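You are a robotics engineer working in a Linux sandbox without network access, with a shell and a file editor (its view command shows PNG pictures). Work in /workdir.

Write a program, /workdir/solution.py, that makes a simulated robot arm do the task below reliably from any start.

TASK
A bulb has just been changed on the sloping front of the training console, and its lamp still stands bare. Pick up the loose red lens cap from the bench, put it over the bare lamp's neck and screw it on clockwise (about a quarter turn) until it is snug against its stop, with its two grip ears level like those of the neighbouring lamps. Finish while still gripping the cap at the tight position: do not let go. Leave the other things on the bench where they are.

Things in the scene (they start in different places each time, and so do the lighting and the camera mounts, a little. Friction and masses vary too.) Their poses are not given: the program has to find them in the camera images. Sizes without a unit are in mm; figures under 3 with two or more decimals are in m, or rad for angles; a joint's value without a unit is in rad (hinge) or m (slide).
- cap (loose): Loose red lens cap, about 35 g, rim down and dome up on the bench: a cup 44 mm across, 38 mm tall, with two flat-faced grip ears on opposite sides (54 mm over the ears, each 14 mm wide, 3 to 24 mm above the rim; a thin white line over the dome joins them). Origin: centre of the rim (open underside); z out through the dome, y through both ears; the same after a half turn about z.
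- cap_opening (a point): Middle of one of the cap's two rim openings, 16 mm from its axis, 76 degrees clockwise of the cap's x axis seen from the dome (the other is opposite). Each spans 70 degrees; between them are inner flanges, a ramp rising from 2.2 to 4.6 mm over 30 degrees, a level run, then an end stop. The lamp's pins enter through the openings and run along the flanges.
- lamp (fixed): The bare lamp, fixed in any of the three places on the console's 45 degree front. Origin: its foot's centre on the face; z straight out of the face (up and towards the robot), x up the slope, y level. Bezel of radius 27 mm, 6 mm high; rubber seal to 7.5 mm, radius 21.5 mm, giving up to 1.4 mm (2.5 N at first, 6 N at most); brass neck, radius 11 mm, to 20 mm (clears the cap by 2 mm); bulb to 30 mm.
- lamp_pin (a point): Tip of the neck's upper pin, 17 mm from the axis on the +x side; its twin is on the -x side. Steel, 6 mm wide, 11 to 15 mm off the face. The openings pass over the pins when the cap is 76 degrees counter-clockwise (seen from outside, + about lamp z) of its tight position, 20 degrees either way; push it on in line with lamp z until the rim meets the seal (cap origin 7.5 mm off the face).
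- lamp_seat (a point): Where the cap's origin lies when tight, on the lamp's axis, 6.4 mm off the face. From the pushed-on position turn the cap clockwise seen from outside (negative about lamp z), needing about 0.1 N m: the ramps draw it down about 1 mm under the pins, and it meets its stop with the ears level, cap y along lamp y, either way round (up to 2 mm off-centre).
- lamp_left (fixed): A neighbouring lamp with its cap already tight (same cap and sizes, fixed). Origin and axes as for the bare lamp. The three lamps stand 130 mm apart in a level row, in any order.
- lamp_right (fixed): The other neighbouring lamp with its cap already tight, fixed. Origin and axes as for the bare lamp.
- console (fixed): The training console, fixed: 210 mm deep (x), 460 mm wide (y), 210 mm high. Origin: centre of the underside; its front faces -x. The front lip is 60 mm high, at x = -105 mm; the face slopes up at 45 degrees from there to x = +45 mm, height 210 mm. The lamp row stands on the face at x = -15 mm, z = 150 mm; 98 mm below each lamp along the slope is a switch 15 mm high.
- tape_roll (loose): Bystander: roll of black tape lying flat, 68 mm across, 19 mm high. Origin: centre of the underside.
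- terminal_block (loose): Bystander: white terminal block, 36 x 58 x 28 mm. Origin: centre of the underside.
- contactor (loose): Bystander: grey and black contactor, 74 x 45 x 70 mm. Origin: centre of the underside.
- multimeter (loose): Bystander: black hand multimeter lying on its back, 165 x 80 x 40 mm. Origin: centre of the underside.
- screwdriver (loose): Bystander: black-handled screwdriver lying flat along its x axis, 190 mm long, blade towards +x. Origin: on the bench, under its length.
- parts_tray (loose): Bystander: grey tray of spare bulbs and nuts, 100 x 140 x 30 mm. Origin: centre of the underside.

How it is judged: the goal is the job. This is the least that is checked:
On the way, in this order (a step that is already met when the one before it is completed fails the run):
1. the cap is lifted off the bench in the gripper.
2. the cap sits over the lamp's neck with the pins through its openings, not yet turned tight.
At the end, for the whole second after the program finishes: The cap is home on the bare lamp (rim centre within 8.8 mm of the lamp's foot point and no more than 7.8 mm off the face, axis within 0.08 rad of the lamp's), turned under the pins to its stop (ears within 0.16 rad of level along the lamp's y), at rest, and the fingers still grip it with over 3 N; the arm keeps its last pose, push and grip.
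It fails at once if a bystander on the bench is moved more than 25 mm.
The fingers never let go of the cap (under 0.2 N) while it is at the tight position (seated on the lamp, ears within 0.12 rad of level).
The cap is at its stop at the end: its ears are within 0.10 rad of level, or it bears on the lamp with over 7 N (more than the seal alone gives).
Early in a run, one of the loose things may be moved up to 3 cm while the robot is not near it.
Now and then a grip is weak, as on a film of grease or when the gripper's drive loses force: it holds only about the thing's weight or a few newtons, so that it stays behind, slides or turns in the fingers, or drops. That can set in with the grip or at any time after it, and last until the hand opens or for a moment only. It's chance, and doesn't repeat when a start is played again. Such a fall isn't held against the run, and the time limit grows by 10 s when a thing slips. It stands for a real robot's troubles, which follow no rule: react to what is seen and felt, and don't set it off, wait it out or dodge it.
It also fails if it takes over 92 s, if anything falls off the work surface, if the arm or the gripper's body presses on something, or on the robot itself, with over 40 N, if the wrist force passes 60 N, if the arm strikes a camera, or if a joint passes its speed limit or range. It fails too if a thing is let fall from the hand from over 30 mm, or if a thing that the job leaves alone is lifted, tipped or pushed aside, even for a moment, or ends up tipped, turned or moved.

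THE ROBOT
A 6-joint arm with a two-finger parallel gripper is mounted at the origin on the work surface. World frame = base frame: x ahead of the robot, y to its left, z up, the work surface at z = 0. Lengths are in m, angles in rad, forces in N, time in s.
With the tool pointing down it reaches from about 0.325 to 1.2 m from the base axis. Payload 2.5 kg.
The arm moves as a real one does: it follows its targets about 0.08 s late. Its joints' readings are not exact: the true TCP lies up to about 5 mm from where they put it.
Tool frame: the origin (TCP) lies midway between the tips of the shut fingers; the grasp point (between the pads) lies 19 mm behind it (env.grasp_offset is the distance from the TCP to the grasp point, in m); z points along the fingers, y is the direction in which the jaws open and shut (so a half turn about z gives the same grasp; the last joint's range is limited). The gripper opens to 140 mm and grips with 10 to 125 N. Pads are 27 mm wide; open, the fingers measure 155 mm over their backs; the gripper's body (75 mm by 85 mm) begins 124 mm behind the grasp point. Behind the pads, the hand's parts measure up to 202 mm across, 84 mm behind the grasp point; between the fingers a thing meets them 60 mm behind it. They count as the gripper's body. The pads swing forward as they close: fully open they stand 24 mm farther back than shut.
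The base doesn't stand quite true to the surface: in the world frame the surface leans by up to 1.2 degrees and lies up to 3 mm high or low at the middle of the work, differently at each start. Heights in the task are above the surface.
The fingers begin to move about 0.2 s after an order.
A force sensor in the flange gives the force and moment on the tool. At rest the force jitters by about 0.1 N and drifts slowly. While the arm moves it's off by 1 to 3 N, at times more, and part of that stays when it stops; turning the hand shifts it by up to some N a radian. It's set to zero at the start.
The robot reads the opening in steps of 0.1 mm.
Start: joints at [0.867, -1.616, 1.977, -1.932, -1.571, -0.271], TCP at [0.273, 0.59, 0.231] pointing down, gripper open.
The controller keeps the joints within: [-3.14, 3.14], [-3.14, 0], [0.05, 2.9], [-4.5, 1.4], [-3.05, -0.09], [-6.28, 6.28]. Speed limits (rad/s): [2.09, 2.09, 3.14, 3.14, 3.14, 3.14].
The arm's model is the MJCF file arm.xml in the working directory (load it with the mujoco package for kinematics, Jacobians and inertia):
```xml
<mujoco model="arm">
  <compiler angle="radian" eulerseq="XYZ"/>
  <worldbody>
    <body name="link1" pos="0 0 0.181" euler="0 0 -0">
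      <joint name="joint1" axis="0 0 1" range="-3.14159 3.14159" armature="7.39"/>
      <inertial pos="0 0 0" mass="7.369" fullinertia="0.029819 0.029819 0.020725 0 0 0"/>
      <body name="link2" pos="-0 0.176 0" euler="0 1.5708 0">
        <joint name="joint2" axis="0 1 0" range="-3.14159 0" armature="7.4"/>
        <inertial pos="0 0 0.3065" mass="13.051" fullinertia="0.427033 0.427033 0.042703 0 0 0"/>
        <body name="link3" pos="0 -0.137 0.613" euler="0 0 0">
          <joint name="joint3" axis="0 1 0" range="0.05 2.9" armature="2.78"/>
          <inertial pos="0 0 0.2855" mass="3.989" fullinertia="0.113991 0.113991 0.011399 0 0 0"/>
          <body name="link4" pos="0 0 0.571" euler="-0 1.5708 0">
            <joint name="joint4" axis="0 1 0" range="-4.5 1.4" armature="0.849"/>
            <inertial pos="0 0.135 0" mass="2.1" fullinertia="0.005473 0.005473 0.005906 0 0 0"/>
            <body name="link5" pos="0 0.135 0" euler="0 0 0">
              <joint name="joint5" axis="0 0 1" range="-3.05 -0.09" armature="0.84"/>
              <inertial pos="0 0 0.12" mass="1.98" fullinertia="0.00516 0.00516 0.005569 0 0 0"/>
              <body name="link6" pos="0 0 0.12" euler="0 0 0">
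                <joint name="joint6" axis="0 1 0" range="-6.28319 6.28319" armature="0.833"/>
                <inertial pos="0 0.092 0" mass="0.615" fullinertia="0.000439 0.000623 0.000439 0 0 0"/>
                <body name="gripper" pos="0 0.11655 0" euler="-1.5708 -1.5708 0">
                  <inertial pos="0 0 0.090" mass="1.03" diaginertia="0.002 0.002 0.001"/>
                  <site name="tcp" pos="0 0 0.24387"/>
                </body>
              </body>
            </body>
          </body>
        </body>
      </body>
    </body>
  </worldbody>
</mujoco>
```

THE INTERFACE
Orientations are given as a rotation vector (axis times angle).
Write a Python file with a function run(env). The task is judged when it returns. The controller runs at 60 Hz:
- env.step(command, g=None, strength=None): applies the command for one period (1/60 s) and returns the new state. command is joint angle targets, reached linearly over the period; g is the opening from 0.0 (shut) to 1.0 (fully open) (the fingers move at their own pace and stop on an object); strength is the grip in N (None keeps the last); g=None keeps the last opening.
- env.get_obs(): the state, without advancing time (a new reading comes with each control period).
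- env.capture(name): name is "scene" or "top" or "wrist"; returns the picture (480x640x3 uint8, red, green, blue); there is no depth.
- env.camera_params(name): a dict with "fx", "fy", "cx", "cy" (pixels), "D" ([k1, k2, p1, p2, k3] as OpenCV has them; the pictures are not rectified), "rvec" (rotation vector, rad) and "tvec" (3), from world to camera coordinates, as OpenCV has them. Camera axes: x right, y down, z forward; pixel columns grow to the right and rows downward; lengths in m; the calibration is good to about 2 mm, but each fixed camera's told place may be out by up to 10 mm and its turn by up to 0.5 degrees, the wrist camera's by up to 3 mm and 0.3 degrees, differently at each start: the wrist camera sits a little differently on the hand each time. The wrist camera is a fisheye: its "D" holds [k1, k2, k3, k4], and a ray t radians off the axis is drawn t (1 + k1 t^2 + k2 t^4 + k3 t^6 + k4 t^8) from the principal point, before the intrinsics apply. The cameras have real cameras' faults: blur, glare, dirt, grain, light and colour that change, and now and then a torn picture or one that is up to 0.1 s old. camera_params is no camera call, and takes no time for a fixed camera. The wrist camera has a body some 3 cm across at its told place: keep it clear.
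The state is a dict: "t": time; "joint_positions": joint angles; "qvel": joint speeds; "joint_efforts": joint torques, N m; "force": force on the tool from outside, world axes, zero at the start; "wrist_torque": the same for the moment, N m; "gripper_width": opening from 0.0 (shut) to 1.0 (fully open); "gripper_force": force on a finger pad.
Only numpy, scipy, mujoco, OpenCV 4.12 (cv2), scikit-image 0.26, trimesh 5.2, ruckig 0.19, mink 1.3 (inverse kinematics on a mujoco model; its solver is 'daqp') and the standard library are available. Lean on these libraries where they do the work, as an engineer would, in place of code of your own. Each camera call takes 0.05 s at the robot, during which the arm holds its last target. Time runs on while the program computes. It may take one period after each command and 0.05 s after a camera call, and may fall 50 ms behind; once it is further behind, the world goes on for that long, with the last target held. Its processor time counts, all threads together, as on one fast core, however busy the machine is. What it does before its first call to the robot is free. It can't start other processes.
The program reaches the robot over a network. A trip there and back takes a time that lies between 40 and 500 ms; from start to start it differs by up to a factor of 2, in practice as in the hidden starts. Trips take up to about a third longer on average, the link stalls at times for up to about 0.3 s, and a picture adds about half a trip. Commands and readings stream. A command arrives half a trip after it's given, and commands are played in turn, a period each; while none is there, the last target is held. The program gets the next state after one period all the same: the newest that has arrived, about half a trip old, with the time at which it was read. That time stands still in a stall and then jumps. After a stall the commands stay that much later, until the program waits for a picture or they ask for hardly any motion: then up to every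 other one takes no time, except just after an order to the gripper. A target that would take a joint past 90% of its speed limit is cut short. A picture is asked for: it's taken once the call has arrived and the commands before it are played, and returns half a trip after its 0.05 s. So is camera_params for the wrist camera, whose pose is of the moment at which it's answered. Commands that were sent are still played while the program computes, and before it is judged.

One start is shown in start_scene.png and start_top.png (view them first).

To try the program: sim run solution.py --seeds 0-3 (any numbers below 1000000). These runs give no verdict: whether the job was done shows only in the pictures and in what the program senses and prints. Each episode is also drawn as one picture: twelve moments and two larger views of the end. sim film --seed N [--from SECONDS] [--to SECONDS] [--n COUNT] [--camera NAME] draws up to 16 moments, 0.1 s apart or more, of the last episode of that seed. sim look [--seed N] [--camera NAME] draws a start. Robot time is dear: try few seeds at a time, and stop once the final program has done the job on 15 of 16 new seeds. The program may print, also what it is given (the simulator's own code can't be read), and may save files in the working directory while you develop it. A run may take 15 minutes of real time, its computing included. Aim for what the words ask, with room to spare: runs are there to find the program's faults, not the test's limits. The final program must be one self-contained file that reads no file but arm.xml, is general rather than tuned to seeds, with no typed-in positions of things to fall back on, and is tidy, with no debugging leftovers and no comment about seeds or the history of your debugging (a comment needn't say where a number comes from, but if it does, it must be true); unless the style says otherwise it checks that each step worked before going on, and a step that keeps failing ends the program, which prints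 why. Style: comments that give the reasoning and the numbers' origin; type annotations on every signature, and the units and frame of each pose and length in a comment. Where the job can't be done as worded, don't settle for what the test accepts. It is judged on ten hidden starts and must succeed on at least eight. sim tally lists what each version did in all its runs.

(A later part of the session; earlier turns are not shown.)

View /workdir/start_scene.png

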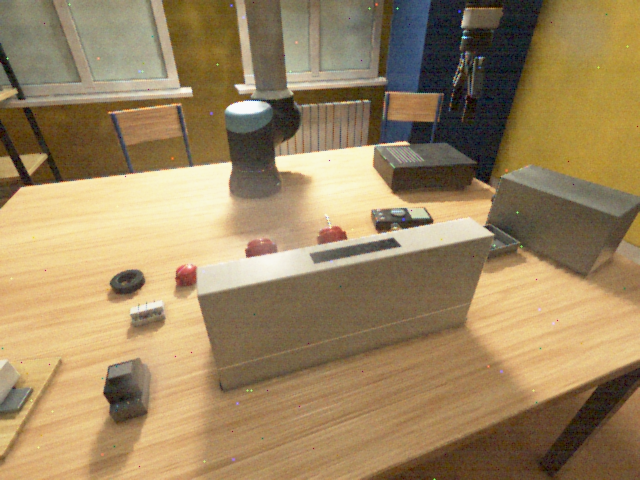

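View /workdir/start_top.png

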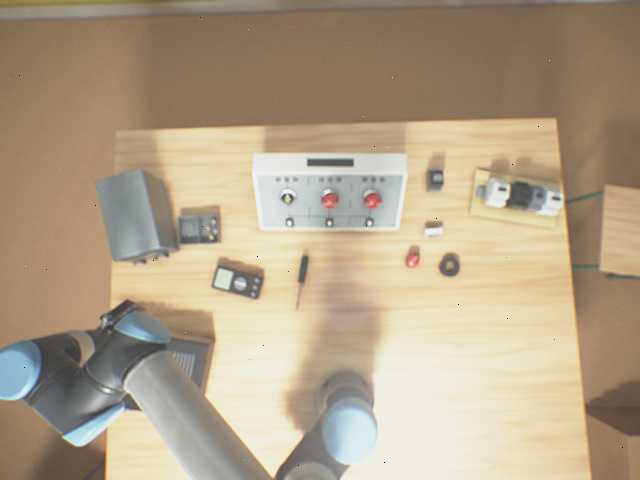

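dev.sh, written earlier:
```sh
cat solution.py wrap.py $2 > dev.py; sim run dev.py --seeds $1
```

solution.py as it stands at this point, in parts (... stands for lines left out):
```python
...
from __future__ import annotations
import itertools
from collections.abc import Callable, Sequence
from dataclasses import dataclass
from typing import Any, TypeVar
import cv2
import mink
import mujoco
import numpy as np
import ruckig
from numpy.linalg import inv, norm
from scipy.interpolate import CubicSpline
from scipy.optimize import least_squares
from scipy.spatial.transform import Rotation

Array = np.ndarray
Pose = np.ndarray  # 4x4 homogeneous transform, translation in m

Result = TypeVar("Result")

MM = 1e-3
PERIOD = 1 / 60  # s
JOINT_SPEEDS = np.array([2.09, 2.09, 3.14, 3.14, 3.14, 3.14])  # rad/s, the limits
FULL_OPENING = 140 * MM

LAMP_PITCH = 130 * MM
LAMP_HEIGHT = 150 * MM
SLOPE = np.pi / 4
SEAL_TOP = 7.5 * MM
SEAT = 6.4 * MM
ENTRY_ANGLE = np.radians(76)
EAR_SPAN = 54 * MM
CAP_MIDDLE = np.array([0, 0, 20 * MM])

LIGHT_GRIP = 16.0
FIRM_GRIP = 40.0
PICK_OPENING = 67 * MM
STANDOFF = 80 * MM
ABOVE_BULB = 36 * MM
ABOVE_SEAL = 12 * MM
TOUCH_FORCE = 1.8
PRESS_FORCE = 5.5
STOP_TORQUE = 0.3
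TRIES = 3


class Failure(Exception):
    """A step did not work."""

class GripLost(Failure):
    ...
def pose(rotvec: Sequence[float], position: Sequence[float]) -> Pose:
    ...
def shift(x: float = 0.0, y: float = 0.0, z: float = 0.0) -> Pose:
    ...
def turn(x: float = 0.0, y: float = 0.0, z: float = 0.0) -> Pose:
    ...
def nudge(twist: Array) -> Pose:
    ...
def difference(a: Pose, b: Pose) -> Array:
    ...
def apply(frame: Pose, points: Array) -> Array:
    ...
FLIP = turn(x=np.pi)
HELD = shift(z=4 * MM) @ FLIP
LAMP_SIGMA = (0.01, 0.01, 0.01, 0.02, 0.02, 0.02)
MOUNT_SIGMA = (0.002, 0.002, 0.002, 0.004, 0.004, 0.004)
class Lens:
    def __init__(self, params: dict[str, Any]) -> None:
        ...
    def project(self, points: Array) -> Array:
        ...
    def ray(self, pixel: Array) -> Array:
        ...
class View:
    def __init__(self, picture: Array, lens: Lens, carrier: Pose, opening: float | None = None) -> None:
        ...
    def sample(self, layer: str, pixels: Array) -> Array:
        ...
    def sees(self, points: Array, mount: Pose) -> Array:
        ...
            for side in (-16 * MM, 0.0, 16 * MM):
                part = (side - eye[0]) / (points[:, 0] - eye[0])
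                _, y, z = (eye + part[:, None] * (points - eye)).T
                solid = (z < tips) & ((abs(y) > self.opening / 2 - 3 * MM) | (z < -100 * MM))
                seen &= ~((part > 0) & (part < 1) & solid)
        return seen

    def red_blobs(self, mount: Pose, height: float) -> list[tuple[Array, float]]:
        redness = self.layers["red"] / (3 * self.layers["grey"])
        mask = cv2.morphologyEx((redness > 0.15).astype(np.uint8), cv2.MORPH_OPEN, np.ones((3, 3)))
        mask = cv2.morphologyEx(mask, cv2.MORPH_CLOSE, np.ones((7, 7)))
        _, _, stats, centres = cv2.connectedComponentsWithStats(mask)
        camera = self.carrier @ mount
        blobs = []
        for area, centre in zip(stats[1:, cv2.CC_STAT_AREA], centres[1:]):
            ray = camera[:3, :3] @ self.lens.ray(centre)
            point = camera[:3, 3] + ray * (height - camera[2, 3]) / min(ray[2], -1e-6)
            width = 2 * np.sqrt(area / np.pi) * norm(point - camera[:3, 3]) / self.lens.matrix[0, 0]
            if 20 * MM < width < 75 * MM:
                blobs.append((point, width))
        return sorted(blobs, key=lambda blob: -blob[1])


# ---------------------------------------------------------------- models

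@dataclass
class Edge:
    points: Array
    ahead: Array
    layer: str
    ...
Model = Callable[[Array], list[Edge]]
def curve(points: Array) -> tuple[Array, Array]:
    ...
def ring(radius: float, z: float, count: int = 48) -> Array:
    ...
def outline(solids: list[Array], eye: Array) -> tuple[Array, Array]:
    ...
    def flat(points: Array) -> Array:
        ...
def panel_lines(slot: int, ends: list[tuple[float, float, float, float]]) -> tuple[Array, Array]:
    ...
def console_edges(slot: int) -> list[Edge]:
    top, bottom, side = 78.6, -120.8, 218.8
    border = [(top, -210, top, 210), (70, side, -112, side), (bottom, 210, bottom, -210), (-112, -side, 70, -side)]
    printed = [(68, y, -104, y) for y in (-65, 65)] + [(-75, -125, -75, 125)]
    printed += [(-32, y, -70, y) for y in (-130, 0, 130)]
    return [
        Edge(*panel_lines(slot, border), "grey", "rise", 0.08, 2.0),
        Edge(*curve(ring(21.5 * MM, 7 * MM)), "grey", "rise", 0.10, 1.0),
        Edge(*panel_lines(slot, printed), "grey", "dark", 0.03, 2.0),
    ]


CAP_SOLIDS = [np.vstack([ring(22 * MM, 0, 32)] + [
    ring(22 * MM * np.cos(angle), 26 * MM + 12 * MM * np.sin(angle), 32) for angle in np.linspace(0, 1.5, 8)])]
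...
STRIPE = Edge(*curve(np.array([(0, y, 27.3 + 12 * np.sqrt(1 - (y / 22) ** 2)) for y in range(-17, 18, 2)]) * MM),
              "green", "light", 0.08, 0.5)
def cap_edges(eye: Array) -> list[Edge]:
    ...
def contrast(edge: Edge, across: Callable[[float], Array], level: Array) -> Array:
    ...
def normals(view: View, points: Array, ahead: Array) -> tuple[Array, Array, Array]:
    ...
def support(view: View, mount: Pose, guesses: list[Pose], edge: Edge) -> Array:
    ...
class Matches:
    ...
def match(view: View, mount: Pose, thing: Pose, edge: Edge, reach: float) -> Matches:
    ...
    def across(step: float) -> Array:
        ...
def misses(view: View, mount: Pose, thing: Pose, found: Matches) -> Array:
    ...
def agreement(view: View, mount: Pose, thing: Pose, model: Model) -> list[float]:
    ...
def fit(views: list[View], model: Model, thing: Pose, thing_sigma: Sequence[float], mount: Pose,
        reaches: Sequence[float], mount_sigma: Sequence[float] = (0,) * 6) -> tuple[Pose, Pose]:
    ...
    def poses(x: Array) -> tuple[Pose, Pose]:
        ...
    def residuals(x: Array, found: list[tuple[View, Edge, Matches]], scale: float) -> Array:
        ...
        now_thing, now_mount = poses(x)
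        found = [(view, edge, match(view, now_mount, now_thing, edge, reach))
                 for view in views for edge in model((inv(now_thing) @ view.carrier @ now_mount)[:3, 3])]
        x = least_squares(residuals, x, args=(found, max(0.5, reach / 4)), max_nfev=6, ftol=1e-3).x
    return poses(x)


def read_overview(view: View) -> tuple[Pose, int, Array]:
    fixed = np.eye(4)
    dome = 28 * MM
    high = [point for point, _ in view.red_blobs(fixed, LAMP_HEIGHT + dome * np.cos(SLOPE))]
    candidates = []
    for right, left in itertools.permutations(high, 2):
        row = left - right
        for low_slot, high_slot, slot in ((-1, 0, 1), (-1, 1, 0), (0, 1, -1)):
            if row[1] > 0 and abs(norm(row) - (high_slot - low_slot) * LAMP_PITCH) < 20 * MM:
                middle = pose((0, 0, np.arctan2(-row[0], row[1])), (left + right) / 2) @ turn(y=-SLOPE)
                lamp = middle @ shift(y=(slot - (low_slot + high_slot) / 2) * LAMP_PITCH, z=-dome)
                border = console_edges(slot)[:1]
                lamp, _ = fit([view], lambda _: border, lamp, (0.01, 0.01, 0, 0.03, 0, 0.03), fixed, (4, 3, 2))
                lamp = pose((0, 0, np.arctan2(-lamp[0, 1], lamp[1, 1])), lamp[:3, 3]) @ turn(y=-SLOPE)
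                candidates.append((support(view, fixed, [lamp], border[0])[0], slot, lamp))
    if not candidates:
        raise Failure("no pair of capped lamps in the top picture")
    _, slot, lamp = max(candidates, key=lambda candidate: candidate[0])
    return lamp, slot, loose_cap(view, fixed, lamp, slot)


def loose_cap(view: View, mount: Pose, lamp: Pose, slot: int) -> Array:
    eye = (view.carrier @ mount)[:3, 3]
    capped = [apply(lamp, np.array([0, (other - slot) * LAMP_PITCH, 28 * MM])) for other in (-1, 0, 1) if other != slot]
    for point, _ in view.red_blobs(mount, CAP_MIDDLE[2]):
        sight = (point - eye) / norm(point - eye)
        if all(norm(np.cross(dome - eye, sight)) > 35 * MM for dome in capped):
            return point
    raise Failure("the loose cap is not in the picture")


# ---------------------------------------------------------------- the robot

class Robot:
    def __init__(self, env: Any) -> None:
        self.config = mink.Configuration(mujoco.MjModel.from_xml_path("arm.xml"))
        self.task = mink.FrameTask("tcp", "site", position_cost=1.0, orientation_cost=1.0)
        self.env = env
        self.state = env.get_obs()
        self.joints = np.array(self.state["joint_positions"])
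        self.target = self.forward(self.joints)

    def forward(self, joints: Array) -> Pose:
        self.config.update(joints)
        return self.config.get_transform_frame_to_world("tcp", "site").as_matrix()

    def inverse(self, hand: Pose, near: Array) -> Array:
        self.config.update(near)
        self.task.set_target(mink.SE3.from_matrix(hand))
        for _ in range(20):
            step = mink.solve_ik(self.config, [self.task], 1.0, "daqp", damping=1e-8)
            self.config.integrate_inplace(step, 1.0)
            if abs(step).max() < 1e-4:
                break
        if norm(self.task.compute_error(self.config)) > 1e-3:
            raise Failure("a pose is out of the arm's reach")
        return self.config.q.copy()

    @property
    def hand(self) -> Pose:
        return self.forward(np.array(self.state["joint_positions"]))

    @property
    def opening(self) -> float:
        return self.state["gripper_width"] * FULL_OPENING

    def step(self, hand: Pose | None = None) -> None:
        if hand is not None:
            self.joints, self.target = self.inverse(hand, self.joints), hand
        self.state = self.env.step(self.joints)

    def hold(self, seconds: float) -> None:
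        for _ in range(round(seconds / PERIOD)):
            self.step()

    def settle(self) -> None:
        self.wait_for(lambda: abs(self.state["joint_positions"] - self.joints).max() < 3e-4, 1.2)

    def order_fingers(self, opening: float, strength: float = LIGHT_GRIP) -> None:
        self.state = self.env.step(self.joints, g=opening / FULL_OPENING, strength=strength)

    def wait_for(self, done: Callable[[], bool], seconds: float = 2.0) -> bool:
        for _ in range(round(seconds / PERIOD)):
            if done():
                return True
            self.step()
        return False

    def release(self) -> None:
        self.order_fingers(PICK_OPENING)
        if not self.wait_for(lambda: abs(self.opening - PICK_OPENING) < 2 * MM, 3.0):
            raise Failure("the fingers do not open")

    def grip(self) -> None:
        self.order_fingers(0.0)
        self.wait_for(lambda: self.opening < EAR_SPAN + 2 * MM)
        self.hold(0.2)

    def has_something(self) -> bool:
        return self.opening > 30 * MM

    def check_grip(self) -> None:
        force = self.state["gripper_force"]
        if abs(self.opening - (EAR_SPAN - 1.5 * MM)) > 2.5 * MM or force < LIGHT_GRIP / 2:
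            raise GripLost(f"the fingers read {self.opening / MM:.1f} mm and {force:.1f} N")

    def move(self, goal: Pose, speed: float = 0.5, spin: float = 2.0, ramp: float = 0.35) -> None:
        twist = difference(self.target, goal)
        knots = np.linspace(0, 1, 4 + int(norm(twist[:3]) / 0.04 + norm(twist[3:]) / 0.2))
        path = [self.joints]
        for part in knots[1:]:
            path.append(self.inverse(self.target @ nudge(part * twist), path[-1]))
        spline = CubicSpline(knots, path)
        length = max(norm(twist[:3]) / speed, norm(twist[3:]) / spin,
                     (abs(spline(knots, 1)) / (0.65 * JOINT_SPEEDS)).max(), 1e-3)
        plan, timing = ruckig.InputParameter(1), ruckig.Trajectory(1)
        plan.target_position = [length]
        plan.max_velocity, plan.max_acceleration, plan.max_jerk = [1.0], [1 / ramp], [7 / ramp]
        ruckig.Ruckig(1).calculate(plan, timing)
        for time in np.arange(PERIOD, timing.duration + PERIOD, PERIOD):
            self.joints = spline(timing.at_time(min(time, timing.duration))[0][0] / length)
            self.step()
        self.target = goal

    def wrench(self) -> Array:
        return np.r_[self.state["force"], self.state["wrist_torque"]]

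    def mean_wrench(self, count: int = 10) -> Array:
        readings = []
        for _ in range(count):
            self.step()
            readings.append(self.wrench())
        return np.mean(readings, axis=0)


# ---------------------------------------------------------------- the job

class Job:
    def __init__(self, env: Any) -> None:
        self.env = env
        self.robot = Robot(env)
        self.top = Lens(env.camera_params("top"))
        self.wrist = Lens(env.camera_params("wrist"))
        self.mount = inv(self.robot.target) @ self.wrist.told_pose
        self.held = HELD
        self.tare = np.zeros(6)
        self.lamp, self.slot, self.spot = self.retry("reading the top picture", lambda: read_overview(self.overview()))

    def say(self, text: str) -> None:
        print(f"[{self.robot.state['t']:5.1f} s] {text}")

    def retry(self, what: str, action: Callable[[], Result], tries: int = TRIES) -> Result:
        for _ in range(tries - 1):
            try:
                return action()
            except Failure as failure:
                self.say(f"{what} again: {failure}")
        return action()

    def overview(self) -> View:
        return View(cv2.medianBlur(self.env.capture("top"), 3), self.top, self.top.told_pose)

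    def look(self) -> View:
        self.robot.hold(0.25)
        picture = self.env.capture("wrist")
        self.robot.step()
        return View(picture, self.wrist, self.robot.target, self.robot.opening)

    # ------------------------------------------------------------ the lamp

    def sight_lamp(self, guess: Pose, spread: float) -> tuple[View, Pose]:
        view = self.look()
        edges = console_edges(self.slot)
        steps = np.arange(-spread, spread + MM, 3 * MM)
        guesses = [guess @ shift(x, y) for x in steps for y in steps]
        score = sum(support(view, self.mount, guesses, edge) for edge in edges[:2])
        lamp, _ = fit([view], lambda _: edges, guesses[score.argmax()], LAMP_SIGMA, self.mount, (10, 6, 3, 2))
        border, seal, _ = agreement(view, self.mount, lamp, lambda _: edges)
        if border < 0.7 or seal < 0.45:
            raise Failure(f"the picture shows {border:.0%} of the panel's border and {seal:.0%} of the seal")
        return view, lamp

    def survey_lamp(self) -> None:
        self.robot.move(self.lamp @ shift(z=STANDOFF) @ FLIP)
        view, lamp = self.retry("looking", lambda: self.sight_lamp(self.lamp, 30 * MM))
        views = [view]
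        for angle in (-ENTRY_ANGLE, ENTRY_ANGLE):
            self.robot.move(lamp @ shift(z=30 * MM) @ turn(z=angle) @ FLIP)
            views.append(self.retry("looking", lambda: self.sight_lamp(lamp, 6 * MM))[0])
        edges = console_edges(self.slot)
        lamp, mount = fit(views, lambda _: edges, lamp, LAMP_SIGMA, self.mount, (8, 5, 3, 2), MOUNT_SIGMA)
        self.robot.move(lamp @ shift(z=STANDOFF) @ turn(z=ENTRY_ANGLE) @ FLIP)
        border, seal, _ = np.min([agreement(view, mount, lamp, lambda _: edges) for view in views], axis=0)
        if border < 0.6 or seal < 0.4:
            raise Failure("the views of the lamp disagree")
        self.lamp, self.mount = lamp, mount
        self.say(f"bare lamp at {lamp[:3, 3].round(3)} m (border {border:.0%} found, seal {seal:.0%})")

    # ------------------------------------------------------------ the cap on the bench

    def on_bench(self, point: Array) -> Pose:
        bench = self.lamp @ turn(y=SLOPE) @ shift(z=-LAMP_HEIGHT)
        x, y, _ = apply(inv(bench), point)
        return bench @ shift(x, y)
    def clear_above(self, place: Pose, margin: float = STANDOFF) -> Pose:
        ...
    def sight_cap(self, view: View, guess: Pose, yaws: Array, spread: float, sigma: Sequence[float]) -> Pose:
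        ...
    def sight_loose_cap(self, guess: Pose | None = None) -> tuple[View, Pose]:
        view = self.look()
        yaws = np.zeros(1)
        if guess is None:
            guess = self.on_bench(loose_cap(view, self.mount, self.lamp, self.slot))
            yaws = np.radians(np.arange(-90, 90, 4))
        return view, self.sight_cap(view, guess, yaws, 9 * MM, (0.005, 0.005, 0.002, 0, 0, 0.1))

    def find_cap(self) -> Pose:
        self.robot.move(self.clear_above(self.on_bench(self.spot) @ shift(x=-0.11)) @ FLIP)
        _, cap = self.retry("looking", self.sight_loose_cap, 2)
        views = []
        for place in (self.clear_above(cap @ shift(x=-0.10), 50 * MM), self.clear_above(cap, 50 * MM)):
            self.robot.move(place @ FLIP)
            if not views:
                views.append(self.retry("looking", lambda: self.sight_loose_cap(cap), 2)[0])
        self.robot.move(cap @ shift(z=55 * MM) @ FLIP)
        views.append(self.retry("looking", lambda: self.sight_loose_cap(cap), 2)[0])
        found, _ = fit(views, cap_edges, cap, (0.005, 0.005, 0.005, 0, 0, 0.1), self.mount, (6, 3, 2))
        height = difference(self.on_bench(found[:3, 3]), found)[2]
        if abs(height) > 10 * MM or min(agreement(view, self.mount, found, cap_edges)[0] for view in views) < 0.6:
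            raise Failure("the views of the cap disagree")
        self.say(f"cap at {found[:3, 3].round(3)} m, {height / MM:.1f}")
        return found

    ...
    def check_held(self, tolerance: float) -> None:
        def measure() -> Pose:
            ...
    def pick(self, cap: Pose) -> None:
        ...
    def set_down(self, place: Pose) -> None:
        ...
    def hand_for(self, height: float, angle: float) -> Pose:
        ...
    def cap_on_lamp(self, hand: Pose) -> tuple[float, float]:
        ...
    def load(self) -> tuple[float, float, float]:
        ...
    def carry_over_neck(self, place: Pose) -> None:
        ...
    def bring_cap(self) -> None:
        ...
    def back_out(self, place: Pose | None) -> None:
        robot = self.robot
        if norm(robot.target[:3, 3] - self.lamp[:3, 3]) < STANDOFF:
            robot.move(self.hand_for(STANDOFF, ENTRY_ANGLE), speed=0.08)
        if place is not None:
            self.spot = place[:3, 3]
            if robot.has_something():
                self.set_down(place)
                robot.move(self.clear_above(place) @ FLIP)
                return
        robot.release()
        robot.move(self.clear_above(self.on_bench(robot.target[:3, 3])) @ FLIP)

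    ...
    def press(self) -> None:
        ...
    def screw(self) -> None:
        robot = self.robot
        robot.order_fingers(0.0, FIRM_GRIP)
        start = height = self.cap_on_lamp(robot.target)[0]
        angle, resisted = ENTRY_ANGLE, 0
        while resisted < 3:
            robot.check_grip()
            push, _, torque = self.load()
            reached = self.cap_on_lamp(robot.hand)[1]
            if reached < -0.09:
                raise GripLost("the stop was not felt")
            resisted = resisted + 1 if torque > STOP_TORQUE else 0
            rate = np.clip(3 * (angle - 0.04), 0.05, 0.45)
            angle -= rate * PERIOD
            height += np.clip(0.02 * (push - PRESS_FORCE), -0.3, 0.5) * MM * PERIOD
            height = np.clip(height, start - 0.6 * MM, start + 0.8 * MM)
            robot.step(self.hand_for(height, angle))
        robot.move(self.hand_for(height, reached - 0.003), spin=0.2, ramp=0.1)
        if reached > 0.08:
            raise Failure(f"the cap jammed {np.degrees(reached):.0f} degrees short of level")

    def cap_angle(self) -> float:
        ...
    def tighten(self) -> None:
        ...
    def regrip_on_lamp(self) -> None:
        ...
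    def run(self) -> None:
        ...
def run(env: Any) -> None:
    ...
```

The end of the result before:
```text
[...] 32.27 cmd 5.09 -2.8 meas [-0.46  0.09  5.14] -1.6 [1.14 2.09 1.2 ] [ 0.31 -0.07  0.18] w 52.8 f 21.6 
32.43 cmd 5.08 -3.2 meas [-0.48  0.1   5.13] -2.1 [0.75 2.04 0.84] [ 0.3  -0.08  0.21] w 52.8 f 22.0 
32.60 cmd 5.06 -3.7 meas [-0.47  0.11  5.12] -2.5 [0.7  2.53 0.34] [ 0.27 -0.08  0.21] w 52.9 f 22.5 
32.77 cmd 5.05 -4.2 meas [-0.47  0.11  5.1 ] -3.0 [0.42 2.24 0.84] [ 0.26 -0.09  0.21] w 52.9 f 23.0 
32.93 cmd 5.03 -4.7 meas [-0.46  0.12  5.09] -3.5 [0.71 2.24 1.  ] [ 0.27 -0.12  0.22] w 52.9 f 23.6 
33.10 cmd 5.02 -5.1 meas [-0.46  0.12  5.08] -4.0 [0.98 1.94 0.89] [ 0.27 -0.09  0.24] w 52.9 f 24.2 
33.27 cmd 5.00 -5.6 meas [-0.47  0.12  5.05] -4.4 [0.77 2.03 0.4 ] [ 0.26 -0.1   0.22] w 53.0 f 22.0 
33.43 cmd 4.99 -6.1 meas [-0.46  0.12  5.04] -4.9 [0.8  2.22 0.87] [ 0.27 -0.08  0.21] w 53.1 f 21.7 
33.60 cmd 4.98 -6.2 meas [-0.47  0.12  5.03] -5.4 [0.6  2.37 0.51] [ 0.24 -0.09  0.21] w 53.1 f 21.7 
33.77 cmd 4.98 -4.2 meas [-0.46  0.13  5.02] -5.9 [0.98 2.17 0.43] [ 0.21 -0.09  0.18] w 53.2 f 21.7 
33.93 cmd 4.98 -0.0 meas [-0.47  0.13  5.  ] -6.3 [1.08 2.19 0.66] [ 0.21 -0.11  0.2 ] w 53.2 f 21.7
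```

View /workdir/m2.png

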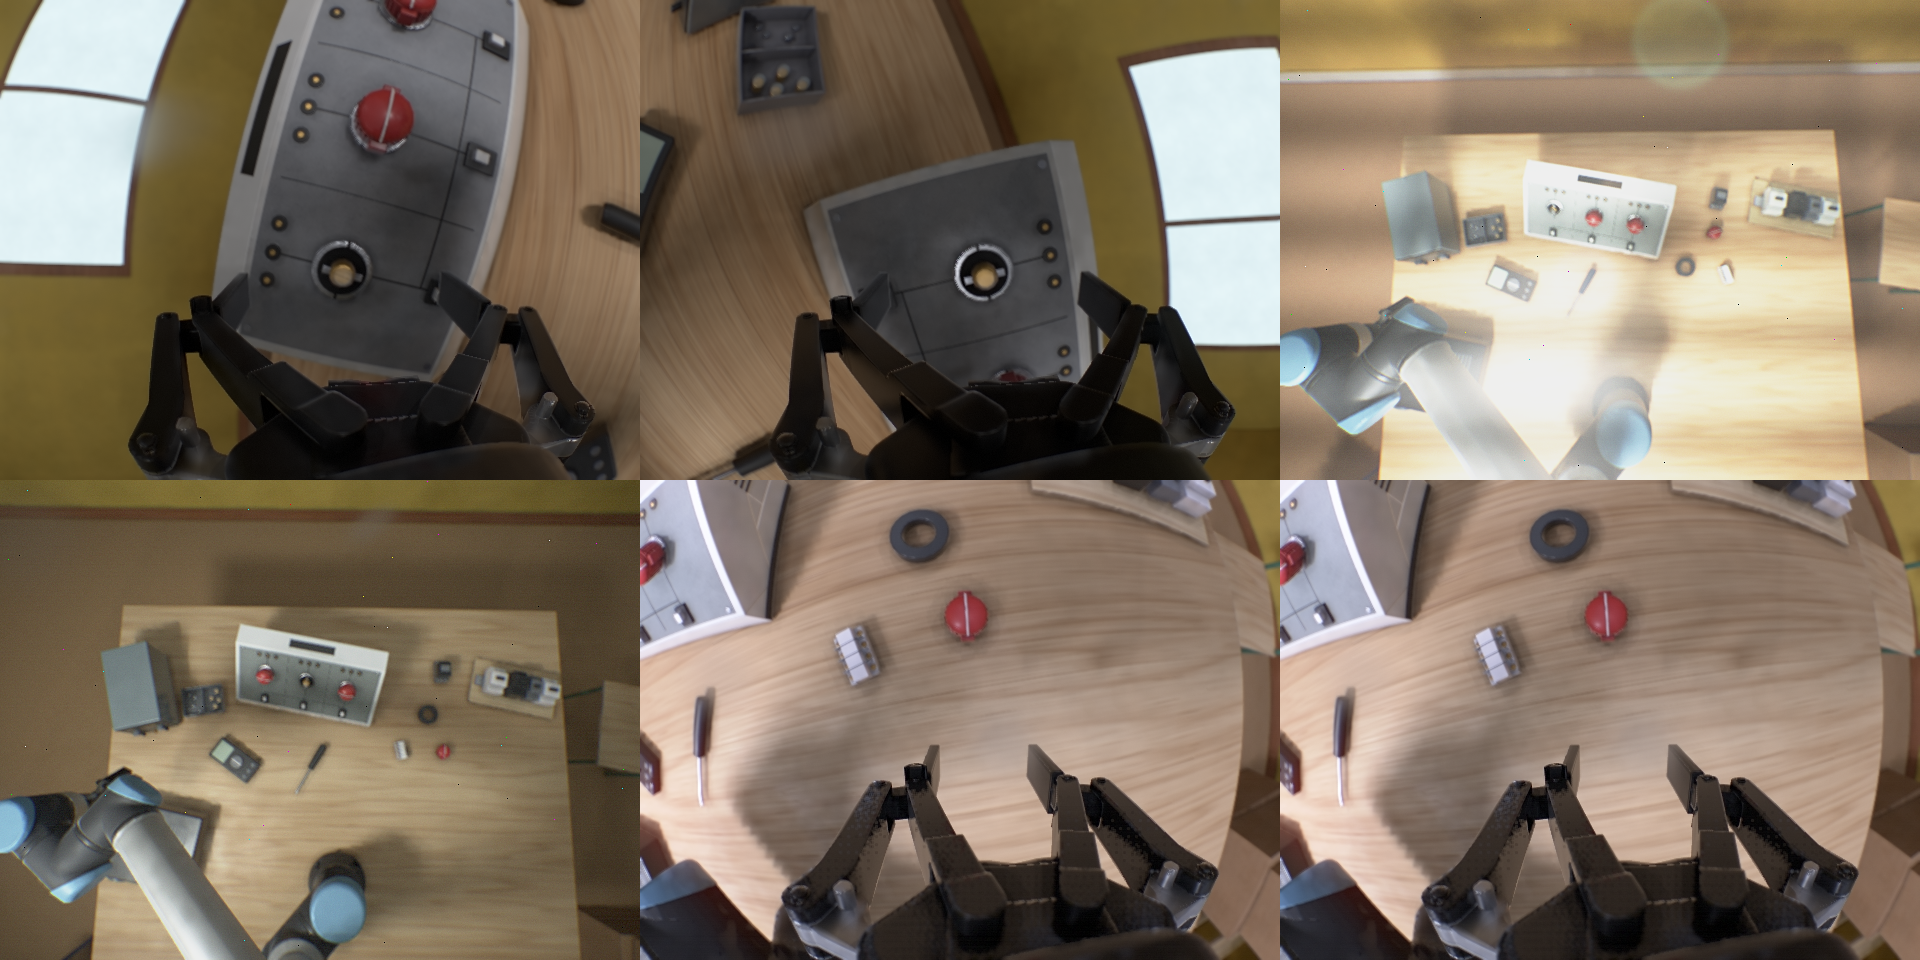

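```bash
cd /workdir; for s in $(seq 100 129); do sim look --seed $s --camera top >/dev/null; done; cat > t4.py <<'E'
from solution import *
import glob,pickle
from skimage.feature import peak_local_max
ims=[(f,cv2.imread(f)[...,::-1].copy()) for f in sorted(glob.glob('pics/look_*.png')) if f not in('pics/look_7.png','pics/look_8.png')]
ims+=[(f,p[2]) for f in glob.glob('d/r*.pkl') for p in pickle.load(open(f,'rb'))['pics'] if p[0]=='top']
for f,im in ims:
    v=View(cv2.medianBlur(im,3),None,None); r=v.layers['red']/(3*v.layers['grey'])
    s=cv2.GaussianBlur(r,(0,0),3)-cv2.GaussianBlur(r,(0,0),9)
    p=peak_local_max(s,min_distance=10,num_peaks=5); print(f,s[p[:,0],p[:,1]].round(3),p[3])
E
python t4.py
```

```text
pics/look_1.png [0.167 0.162 0.156 0.031 0.029] [107 280]
pics/look_10.png [0.155 0.155 0.143 0.03  0.021] [460  89]
pics/look_11.png [0.147 0.145 0.141 0.02  0.019] [420 580]
pics/look_12.png [0.162 0.159 0.149 0.096 0.08 ] [410 581]
pics/look_13.png [0.162 0.159 0.154 0.037 0.037] [385 349]
pics/look_14.png [0.173 0.17  0.157 0.027 0.025] [434 589]
pics/look_15.png [0.159 0.157 0.134 0.04  0.038] [125 243]
pics/look_16.png [0.164 0.147 0.145 0.028 0.027] [463  86]
pics/look_17.png [0.177 0.147 0.143 0.023 0.022] [299 117]
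pics/look_18.png [0.162 0.15  0.147 0.032 0.032] [463  72]
pics/look_19.png [0.164 0.162 0.16  0.04  0.04 ] [122 506]
pics/look_2.png [0.155 0.146 0.143 0.052 0.05 ] [335 131]
pics/look_20.png [0.181 0.169 0.151 0.031 0.029] [469  89]
pics/look_21.png [0.173 0.163 0.161 0.057 0.056] [ 82 172]
pics/look_22.png [0.179 0.17  0.169 0.029 0.027] [84 92]
pics/look_23.png [0.179 0.167 0.141 0.059 0.047] [295 112]
pics/look_24.png [0.125 0.11  0.099 0.038 0.036] [401 114]
pics/look_25.png [0.13  0.124 0.111 0.018 0.014] [413 586]
pics/look_26.png [0.165 0.158 0.148 0.046 0.046] [126 128]
pics/look_27.png [0.162 0.152 0.143 0.031 0.03 ] [ 24 494]
pics/look_28.png [0.183 0.181 0.178 0.028 0.023] [464  95]
pics/look_29.png [0.165 0.155 0.151 0.073 0.057] [442 300]
pics/look_3.png [0.157 0.154 0.153 0.067 0.061] [452  92]
pics/look_30.png [0.173 0.171 0.146 0.027 0.025] [340  94]
pics/look_31.png [0.171 0.146 0.098 0.047 0.046] [111  55]
pics/look_32.png [0.214 0.142 0.108 0.08  0.074] [121 581]
pics/look_33.png [0.154 0.149 0.148 0.027 0.026] [101  83]
pics/look_34.png [0.113 0.102 0.099 0.021 0.019] [123 121]
pics/look_35.png [0.167 0.161 0.157 0.034 0.032] [100 562]
pics/look_36.png [0.158 0.146 0.13  0.027 0.021] [301 113]
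pics/look_37.png [0.178 0.176 0.165 0.035 0.033] [420 304]
pics/look_38.png [0.153 0.14  0.136 0.045 0.033] [418 594]
pics/look_4.png [0.172 0.162 0.162 0.085 0.058] [388 351]
pics/look_5.png [0.151 0.148 0.137 0.039 0.034] [300 114]
pics/look_6.png [0.181 0.179 0.159 0.061 0.057] [463 289]
pics/look_9.png [0.17  0.17  0.169 0.045 0.035] [317 101]
d/r2015834.pkl [0.169 0.155 0.154 0.06  0.06 ] [ 37 452]
d/r2017213.pkl [0.172 0.157 0.141 0.048 0.034] [301 107]
d/r1989797.pkl [0.163 0.16  0.153 0.065 0.062] [452  92]
d/r2013987.pkl [0.163 0.155 0.148 0.03  0.024] [447  83]
d/r2012103.pkl [0.109 0.104 0.096 0.021 0.019] [469  95]
d/r2012103.pkl [0.105 0.102 0.1   0.022 0.02 ] [469  96]
d/r2012103.pkl [0.097 0.096 0.091 0.02  0.018] [427 588]
d/r2015622.pkl [0.161 0.159 0.157 0.056 0.051] [ 73 467]
d/r2015549.pkl [0.148 0.145 0.128 0.051 0.039] [ 81 209]
```

```bash
cd /workdir; python - <<'E'
s=open('solution.py').read()
def between(a,b,new):
    global s
    i=s.index(a); j=s.index(b,i); s=s[:i]+new+s[j:]
between("    def red_blobs(","# ---------------------------------------------------------------- models",'''    def red_spots(self, mount: Pose, height: float) -> list[Array]:
        camera = self.carrier @ mount
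        radius = self.lens.matrix[0, 0] * CAP_RADIUS / (camera[2, 3] - height)
        redness = self.layers["red"] / (3 * self.layers["grey"])
        around = cv2.GaussianBlur(redness, (0, 0), 1.3 * radius)
        score = cv2.GaussianBlur(redness, (0, 0), 0.43 * radius) - around
        spots = []
        for row, column in peak_local_max(score, min_distance=int(1.7 * radius), threshold_abs=0.05, num_peaks=8):
            rows, columns = disk((row, column), 1.7 * radius, shape=score.shape)
            red = redness[rows, columns] > around[row, column] + score[row, column] / 3
            ray = camera[:3, :3] @ self.lens.ray(np.array([columns[red].mean(), rows[red].mean()]))
            if ray[2] < -0.5:
                spots.append(camera[:3, 3] + ray * (height - camera[2, 3]) / ray[2])
        return [spot for spot in spots if REACH[0] < norm(spot[:2]) < REACH[1]]


''')
s=s.replace("from scipy.spatial.transform import Rotation\n","from scipy.spatial.transform import Rotation\nfrom skimage.draw import disk\nfrom skimage.feature import peak_local_max\n")
s=s.replace("EAR_SPAN = 54 * MM\n","EAR_SPAN = 54 * MM\nCAP_RADIUS = 22 * MM\nREACH = (0.325, 1.2)\n")
s=s.replace("[point for point, _ in view.red_blobs(fixed, LAMP_HEIGHT + dome * np.cos(SLOPE))]","view.red_spots(fixed, LAMP_HEIGHT + dome * np.cos(SLOPE))")
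s=s.replace("for point, _ in view.red_blobs(mount, CAP_MIDDLE[2])","for point in view.red_spots(mount, CAP_MIDDLE[2])")
s=s.replace('''                border = console_edges(slot)[:1]
                lamp, _ = fit([view], lambda _: border,''','''                border, seal, _ = console_edges(slot)
                lamp, _ = fit([view], lambda _: [border],''')
s=s.replace('''                candidates.append((support(view, fixed, [lamp], border[0])[0], slot, lamp))
''','''                near = [lamp @ shift(x * MM, y * MM) for x in range(-9, 10, 3) for y in range(-9, 10, 3)]
                score = support(view, fixed, [lamp], border)[0] + support(view, fixed, near, seal).max()
                candidates.append((score, slot, lamp))
''')
s=s.replace('''    _, slot, lamp = max(''','''    print("overview", [(round(float(c[0]), 2), c[1]) for c in candidates])
    _, slot, lamp = max(''')
s=s.replace('"rise", 0.08, 2.0','"rise", 0.05, 2.0')
between("        border, seal, _ = agreement(view, self.mount","        return view, lamp",'''        check_console(view, self.mount, lamp, edges)
''')
between("        self.robot.move(lamp @ shift(z=STANDOFF) @ turn(z=ENTRY","    # ------------------------------------------------------------ the cap on the bench",'''        self.robot.move(lamp @ shift(z=STANDOFF) @ turn(z=-ENTRY_ANGLE) @ FLIP)
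        for view in views:
            check_console(view, mount, lamp, edges)
        self.lamp, self.mount = lamp, mount
        self.say(f"bare lamp at {lamp[:3, 3].round(3)} m {np.array([agreement(v, mount, lamp, lambda _: edges) for v in views]).round(2).tolist()}")

''')
s=s.replace("for angle in (-ENTRY_ANGLE, ENTRY_ANGLE):","for angle in (ENTRY_ANGLE, -ENTRY_ANGLE):")
s=s.replace("def read_overview(",'''def check_console(view: View, mount: Pose, lamp: Pose, edges: list[Edge]) -> None:
    shares = agreement(view, mount, lamp, lambda _: edges)
    if min(shares[:2]) < 0.3 or np.mean(shares) < 0.55:
        raise Failure("the picture shows {:.0%} of the panel's border, {:.0%} of the seal and {:.0%} of the "
                      "printed lines".format(*shares))


def read_overview(''')
s=s.replace('''            guess = self.on_bench(loose_cap(view, self.mount, self.lamp, self.slot))
''','''            self.spot = loose_cap(view, self.mount, self.lamp, self.slot)
            guess = self.on_bench(self.spot) @ turn(z=-np.pi / 2)
''')
between("    def find_cap(","        found, _ = fit(views, cap_edges",'''    def find_cap(self) -> Pose:
        self.robot.move(self.clear_above(self.on_bench(self.spot) @ turn(z=-np.pi / 2) @ shift(x=-0.04)) @ FLIP)
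        _, cap = self.retry("looking", self.sight_loose_cap, 2)
        self.robot.move(cap @ shift(z=60 * MM) @ turn(z=0.2) @ FLIP)
        views = [self.retry("looking", lambda: self.sight_loose_cap(cap), 2)[0]]
        cap = cap @ turn(z=np.pi)
        self.robot.move(cap @ shift(z=60 * MM) @ FLIP)
        views.append(self.retry("looking", lambda: self.sight_loose_cap(cap), 2)[0])
''')
s=s.replace('''                self.set_down(place)
                robot.move(self.clear_above(place) @ FLIP)
                return
''','''                self.set_down(place)
''')
s=s.replace("torque > STOP_TORQUE else 0","torque > (STOP_TORQUE if reached < 0.06 else JAM_TORQUE) else 0").replace("STOP_TORQUE = 0.3","STOP_TORQUE = 0.25\nJAM_TORQUE = 0.45")
s=s.replace("reached - 0.003","reached - 0.005")
open('solution.py','w').write(s)
E
cat > t5.py <<'E'
from solution import *
import glob,pickle
for f in sorted(glob.glob('d/r*.pkl')):
    o=pickle.load(open(f,'rb')); L=Lens(o['cams']['top'])
    l,s,c=read_overview(View(cv2.medianBlur(o['pics'][0][2],3),L,L.told_pose)); print(f,(difference(o['job']['lamp'],l)*1e3).round() if 'lamp' in o['job'] else '',s,c)
E
python t5.py; sh dev.sh 10-11; sh dev.sh 15-18
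```

```text
overview [(0.62, 1), (1.72, -1)]
d/r1989797.pkl [  4.  -6.  -2. -12.  13.   9.] -1 [ 0.46441666 -0.24291755  0.02      ]
overview [(1.13, 1), (0.4, -1), (0.36, 0)]
d/r2012103.pkl  1 [ 0.56302673 -0.33277237  0.02      ]
overview [(1.86, 1), (0.62, -1)]
d/r2013987.pkl [ 0.  0.  0.  0. -0.  0.] 1 [ 0.56942204 -0.33004742  0.02      ]
overview [(1.76, 0)]
d/r2015549.pkl [ 10.   8.  -9.  -2. -19.   7.] 0 [ 0.56860923 -0.32647949  0.02      ]
overview [(1.86, 1), (0.83, -1), (0.22, 0)]
d/r2015622.pkl [ 2. 10. -0. 17.  1.  8.] 1 [ 0.44518594 -0.22171508  0.02      ]
overview [(1.76, 0)]
d/r2015834.pkl [ 3.  7. -2. -6. -7. 13.] 0 [ 0.43121331 -0.3532255   0.02      ]
overview [(1.78, 0)]
d/r2017213.pkl [ 1.  7. -5.  3.  5. -6.] 0 [ 0.44165884 -0.35267191  0.02      ]
seed 10: ran (36.58 s, 0.07 s of it while the program computed)
  peaks (forces smoothed over 0.04 s; joint_speed as a share of its limit): {'wrist_N': 5.37, 'joint_speed': 0.64}
  printed:
    overview [(1.86, 1), (0.62, -1)]
    [  8.4 s] bare lamp at [0.677 0.177 0.146] m [[1.0, 1.0, 1.0], [1.0, 1.0, 1.0], [0.99, 1.0, 1.0]]
          cap [  -0.014   -0.189   -0.192    0.       0.    -554.936] 1.0 1.0
          cap [-0.315  0.551 -0.49  -0.     0.    -1.156] 1.0 0.76
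          cap [ 0.337 -0.73  -0.374 -0.     0.     6.903] 1.0 0.62
    [ 15.3 s] cap at [ 0.575 -0.352 -0.006] m, -0.7
          cap [ 0.123  0.     0.     0.     0.    -0.   ] 1.0 0.74
    [ 18.6 s] cap lifted
          cap [ 0.084  0.     0.    -0.    -0.    -0.   ] 1.0 0.75
    [ 25.3 s] cap over the neck -0.5 0.3
    [ 28.5 s] seal felt at 7.09 mm
          cap [ 0.442 -0.191  0.    -0.     0.     6.548] 1.0 0.44
    [ 34.9 s] cap tight: ears -0.7 degrees off level, 0.31 N m against the stop, push 5.5 N, side 2.5 grip 46 N
    d/r2038662.pkl
seed 11: ran (35.89 s, 0.07 s of it while the program computed)
  peaks (forces smoothed over 0.04 s; joint_speed as a share of its limit): {'wrist_N': 5.1, 'joint_speed': 0.64}
  printed:
    overview [(1.13, 1), (0.4, -1), (0.36, 0)]
    [  8.2 s] bare lamp at [0.639 0.205 0.142] m [[1.0, 1.0, 0.94], [1.0, 1.0, 1.0], [0.97, 1.0, 1.0]]
          cap [   -0.245     0.331    -0.142     0.        0.    -1069.735] 1.0 0.81
          cap [-0.877  0.983 -0.572  0.     0.    -5.839] 1.0 0.73
          cap [ 1.6   -0.41  -0.328 -0.    -0.    -5.169] 1.0 0.59
    [ 15.1 s] cap at [ 0.563 -0.307 -0.004] m, -1.9
          cap [ 0.216  0.     0.     0.    -0.     0.   ] 1.0 0.45
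    [ 18.2 s] cap lifted
          cap [ 0.359 -0.     0.    -0.     0.    -0.   ] 1.0 0.67
    [ 25.0 s] cap over the neck -0.1 0.5
    [ 28.0 s] seal felt at 7.16 mm
          cap [ 0.296  0.12   0.    -0.     0.     5.112] 1.0 0.51
    [ 34.3 s] cap tight: ears -1.0 degrees off level, 0.32 N m against the stop, push 5.6 N, side 1.6 grip 46 N
    d/r2038280.pkl
seed 10 drawn, picture: /workdir/pics/film_12_10.png
seed 11 drawn, picture: /workdir/pics/film_12_11.png
2 run
seed 15: ran (70.88 s, 0.17 s of it while the program computed)
  peaks (forces smoothed over 0.04 s; joint_speed as a share of its limit): {'wrist_N': 5.4, 'joint_speed': 0.64}
  printed:
    overview [(1.76, 0)]
    [  7.9 s] bare lamp at [0.641 0.103 0.146] m [[1.0, 0.69, 1.0], [1.0, 0.83, 1.0], [0.99, 0.98, 1.0]]
          cap [-0.902 -0.048 -0.223 -0.    -0.    66.319] 1.0 0.68
          cap [ 0.257  0.224  0.15  -0.    -0.     3.252] 1.0 0.46
          cap [-0.328 -0.106 -0.003  0.     0.     5.81 ] 1.0 0.64
    [ 14.1 s] cap at [ 0.448 -0.343 -0.01 ] m, -0.0
          cap [ 0.013 -0.     0.     0.    -0.     0.   ] 1.0 0.58
    [ 17.1 s] cap lifted
          cap [-0.015  0.    -0.     0.     0.    -0.   ] 1.0 0.68
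    [ 23.2 s] cap over the neck 0.1 0.4
    [ 25.9 s] seal felt at 6.74 mm
          cap [ 0.596  0.217  0.     0.     0.    -0.129] 1.0 0.27
    [ 32.0 s] looking again: the picture shows 100% of the cap's white line and 27% of its outline
          cap [ 0.601  0.23   0.     0.    -0.     0.061] 1.0 0.27
    [ 32.7 s] looking again: the picture shows 100% of the cap's white line and 27% of its outline
          cap [ 0.6    0.236  0.     0.    -0.    -0.733] 1.0 0.27
    [ 33.4 s] not tight: the picture shows 100% of the cap's white line and 27% of its outline
          cap [  0.542   0.365   0.     -0.     -0.    -11.184] 1.0 0.35
          cap [ 0.57 -0.    0.   -0.   -0.    0.  ] 1.0 0.45
    [ 43.4 s] seal felt at 7.40 mm
          cap [ 0.212  0.203  0.    -0.     0.    12.754] 1.0 0.27
    [ 49.7 s] looking again: the picture shows 100% of the cap's white line and 27% of its outline
          cap [ 0.215  0.182  0.    -0.     0.    12.551] 1.0 0.27
    [ 50.4 s] looking again: the picture shows 100% of the cap's white line and 27% of its outline
          cap [ 0.214  0.199  0.    -0.     0.    12.749] 1.0 0.29
    [ 51.0 s] not tight: the picture shows 100% of the cap's white line and 29% of its outline
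          cap [ 0.12   0.269  0.    -0.    -0.    -0.542] 1.0 0.33
    [ 53.3 s] looking again: the picture shows 100% of the cap's white line and 33% of its outline
          cap [ 0.119  0.331  0.    -0.    -0.    -1.002] 1.0 0.35
          cap [ 0.167 -0.     0.    -0.    -0.     0.   ] 1.0 0.47
    [ 61.7 s] seal felt at 7.36 mm
          cap [ 0.199  0.213  0.     0.    -0.     8.629] 1.0 0.25
    [ 68.0 s] looking again: the picture shows 100% of the cap's white line and 25% of its outline
          cap [ 0.201  0.236  0.     0.    -0.     7.919] 1.0 0.23
    [ 68.7 s] looking again: the picture shows 100% of the cap's white line and 23% of its outline
          cap [ 0.195  0.189  0.     0.    -0.     8.699] 1.0 0.25
    [ 69.3 s] not tight: the picture shows 100% of the cap's white line and 25% of its outline
    Stopped: the cap could not be tightened
    d/r2046950.pkl
seed 16: ran (36.79 s, 0.08 s of it while the program computed)
  peaks (forces smoothed over 0.04 s; joint_speed as a share of its limit): {'wrist_N': 5.34, 'joint_speed': 0.63}
  printed:
    overview [(1.83, 0)]
    [  9.1 s] bare lamp at [0.635 0.071 0.149] m [[1.0, 1.0, 0.97], [1.0, 0.92, 1.0], [0.97, 1.0, 1.0]]
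          cap [   0.398    0.145   -0.355   -0.       0.    -477.576] 1.0 0.97
          cap [-1.047  0.523 -0.222  0.     0.    -5.339] 1.0 0.89
          cap [-0.347 -0.963 -0.126  0.     0.    -5.897] 1.0 0.91
    [ 15.7 s] cap at [ 0.454 -0.231  0.004] m, 1.9
          cap [0.159 0.    0.    0.    0.    0.   ] 1.0 0.83
    [ 19.0 s] cap lifted
          cap [ 0.07 -0.    0.    0.   -0.    0.  ] 1.0 0.96
    [ 25.0 s] cap over the neck 0.4 0.5
    [ 28.5 s] seal felt at 7.03 mm
          cap [ 0.203 -0.005 -0.     0.    -0.     3.693] 1.0 0.6
    [ 35.1 s] cap tight: ears -1.1 degrees off level, 0.24 N m against the stop, push 5.5 N, side 3.6 grip 46 N
    d/r2043041.pkl
seed 17: ran (37.34 s, 0.09 s of it while the program computed)
  peaks (forces smoothed over 0.04 s; joint_speed as a share of its limit): {'wrist_N': 5.25, 'joint_speed': 0.65}
  printed:
    overview [(1.87, 1), (0.75, -1)]
    [  8.8 s] bare lamp at [0.655 0.172 0.151] m [[1.0, 1.0, 0.97], [1.0, 1.0, 1.0], [0.97, 0.96, 1.0]]
          cap [   0.306   -0.377   -0.256   -0.       0.    -832.902] 1.0 0.99
          cap [-1.398  0.673 -0.296  0.     0.     0.337] 1.0 0.82
          cap [ 0.287 -1.037 -0.142  0.    -0.    -1.3  ] 1.0 0.85
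    [ 15.7 s] cap at [ 0.543 -0.35  -0.006] m, 1.5
          cap [ 0.215  0.     0.    -0.     0.    -0.   ] 1.0 0.86
    [ 19.0 s] cap lifted
          cap [-0.062 -0.     0.    -0.    -0.     0.   ] 1.0 0.78
    [ 25.7 s] cap over the neck -0.1 0.5
    [ 29.3 s] seal felt at 6.63 mm
          cap [ 0.979 -0.012  0.    -0.     0.     3.457] 1.0 0.53
    [ 35.6 s] cap tight: ears -0.7 degrees off level, 0.31 N m against the stop, push 5.6 N, side 2.3 grip 46 N
    d/r2042785.pkl
seed 18: ran (39.13 s, 0.09 s of it while the program computed)
  peaks (forces smoothed over 0.04 s; joint_speed as a share of its limit): {'wrist_N': 5.82, 'joint_speed': 0.64}
  printed:
    overview [(1.01, 0)]
    [  9.4 s] bare lamp at [0.624 0.096 0.151] m [[1.0, 1.0, 1.0], [1.0, 0.92, 1.0], [0.97, 0.83, 0.92]]
          cap [  -0.319   -0.186   -0.174    0.       0.    -328.308] 1.0 0.78
          cap [-0.348  0.711 -0.088  0.     0.    -0.58 ] 1.0 0.76
          cap [-1.217 -1.27  -0.143 -0.    -0.     9.564] 1.0 0.87
    [ 16.7 s] cap at [ 0.44  -0.353 -0.001] m, 2.4
          cap [ 0.198  0.    -0.    -0.    -0.     0.   ] 1.0 0.68
    [ 20.2 s] cap lifted
          cap [-0.004  0.    -0.    -0.    -0.    -0.   ] 1.0 0.89
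    [ 26.8 s] cap over the neck 0.5 0.1
    [ 30.6 s] seal felt at 7.26 mm
          cap [ 0.038  0.044  0.     0.    -0.     8.826] 1.0 0.36
    [ 37.4 s] cap tight: ears -1.0 degrees off level, 0.26 N m against the stop, push 5.7 N, side 2.7 grip 46 N
    d/r2042884.pkl
seed 15 drawn, picture: /workdir/pics/film_16_15.png
seed 16 drawn, picture: /workdir/pics/film_16_16.png
seed 17 drawn, picture: /workdir/pics/film_16_17.png
seed 18 drawn, picture: /workdir/pics/film_16_18.png
4 run
```

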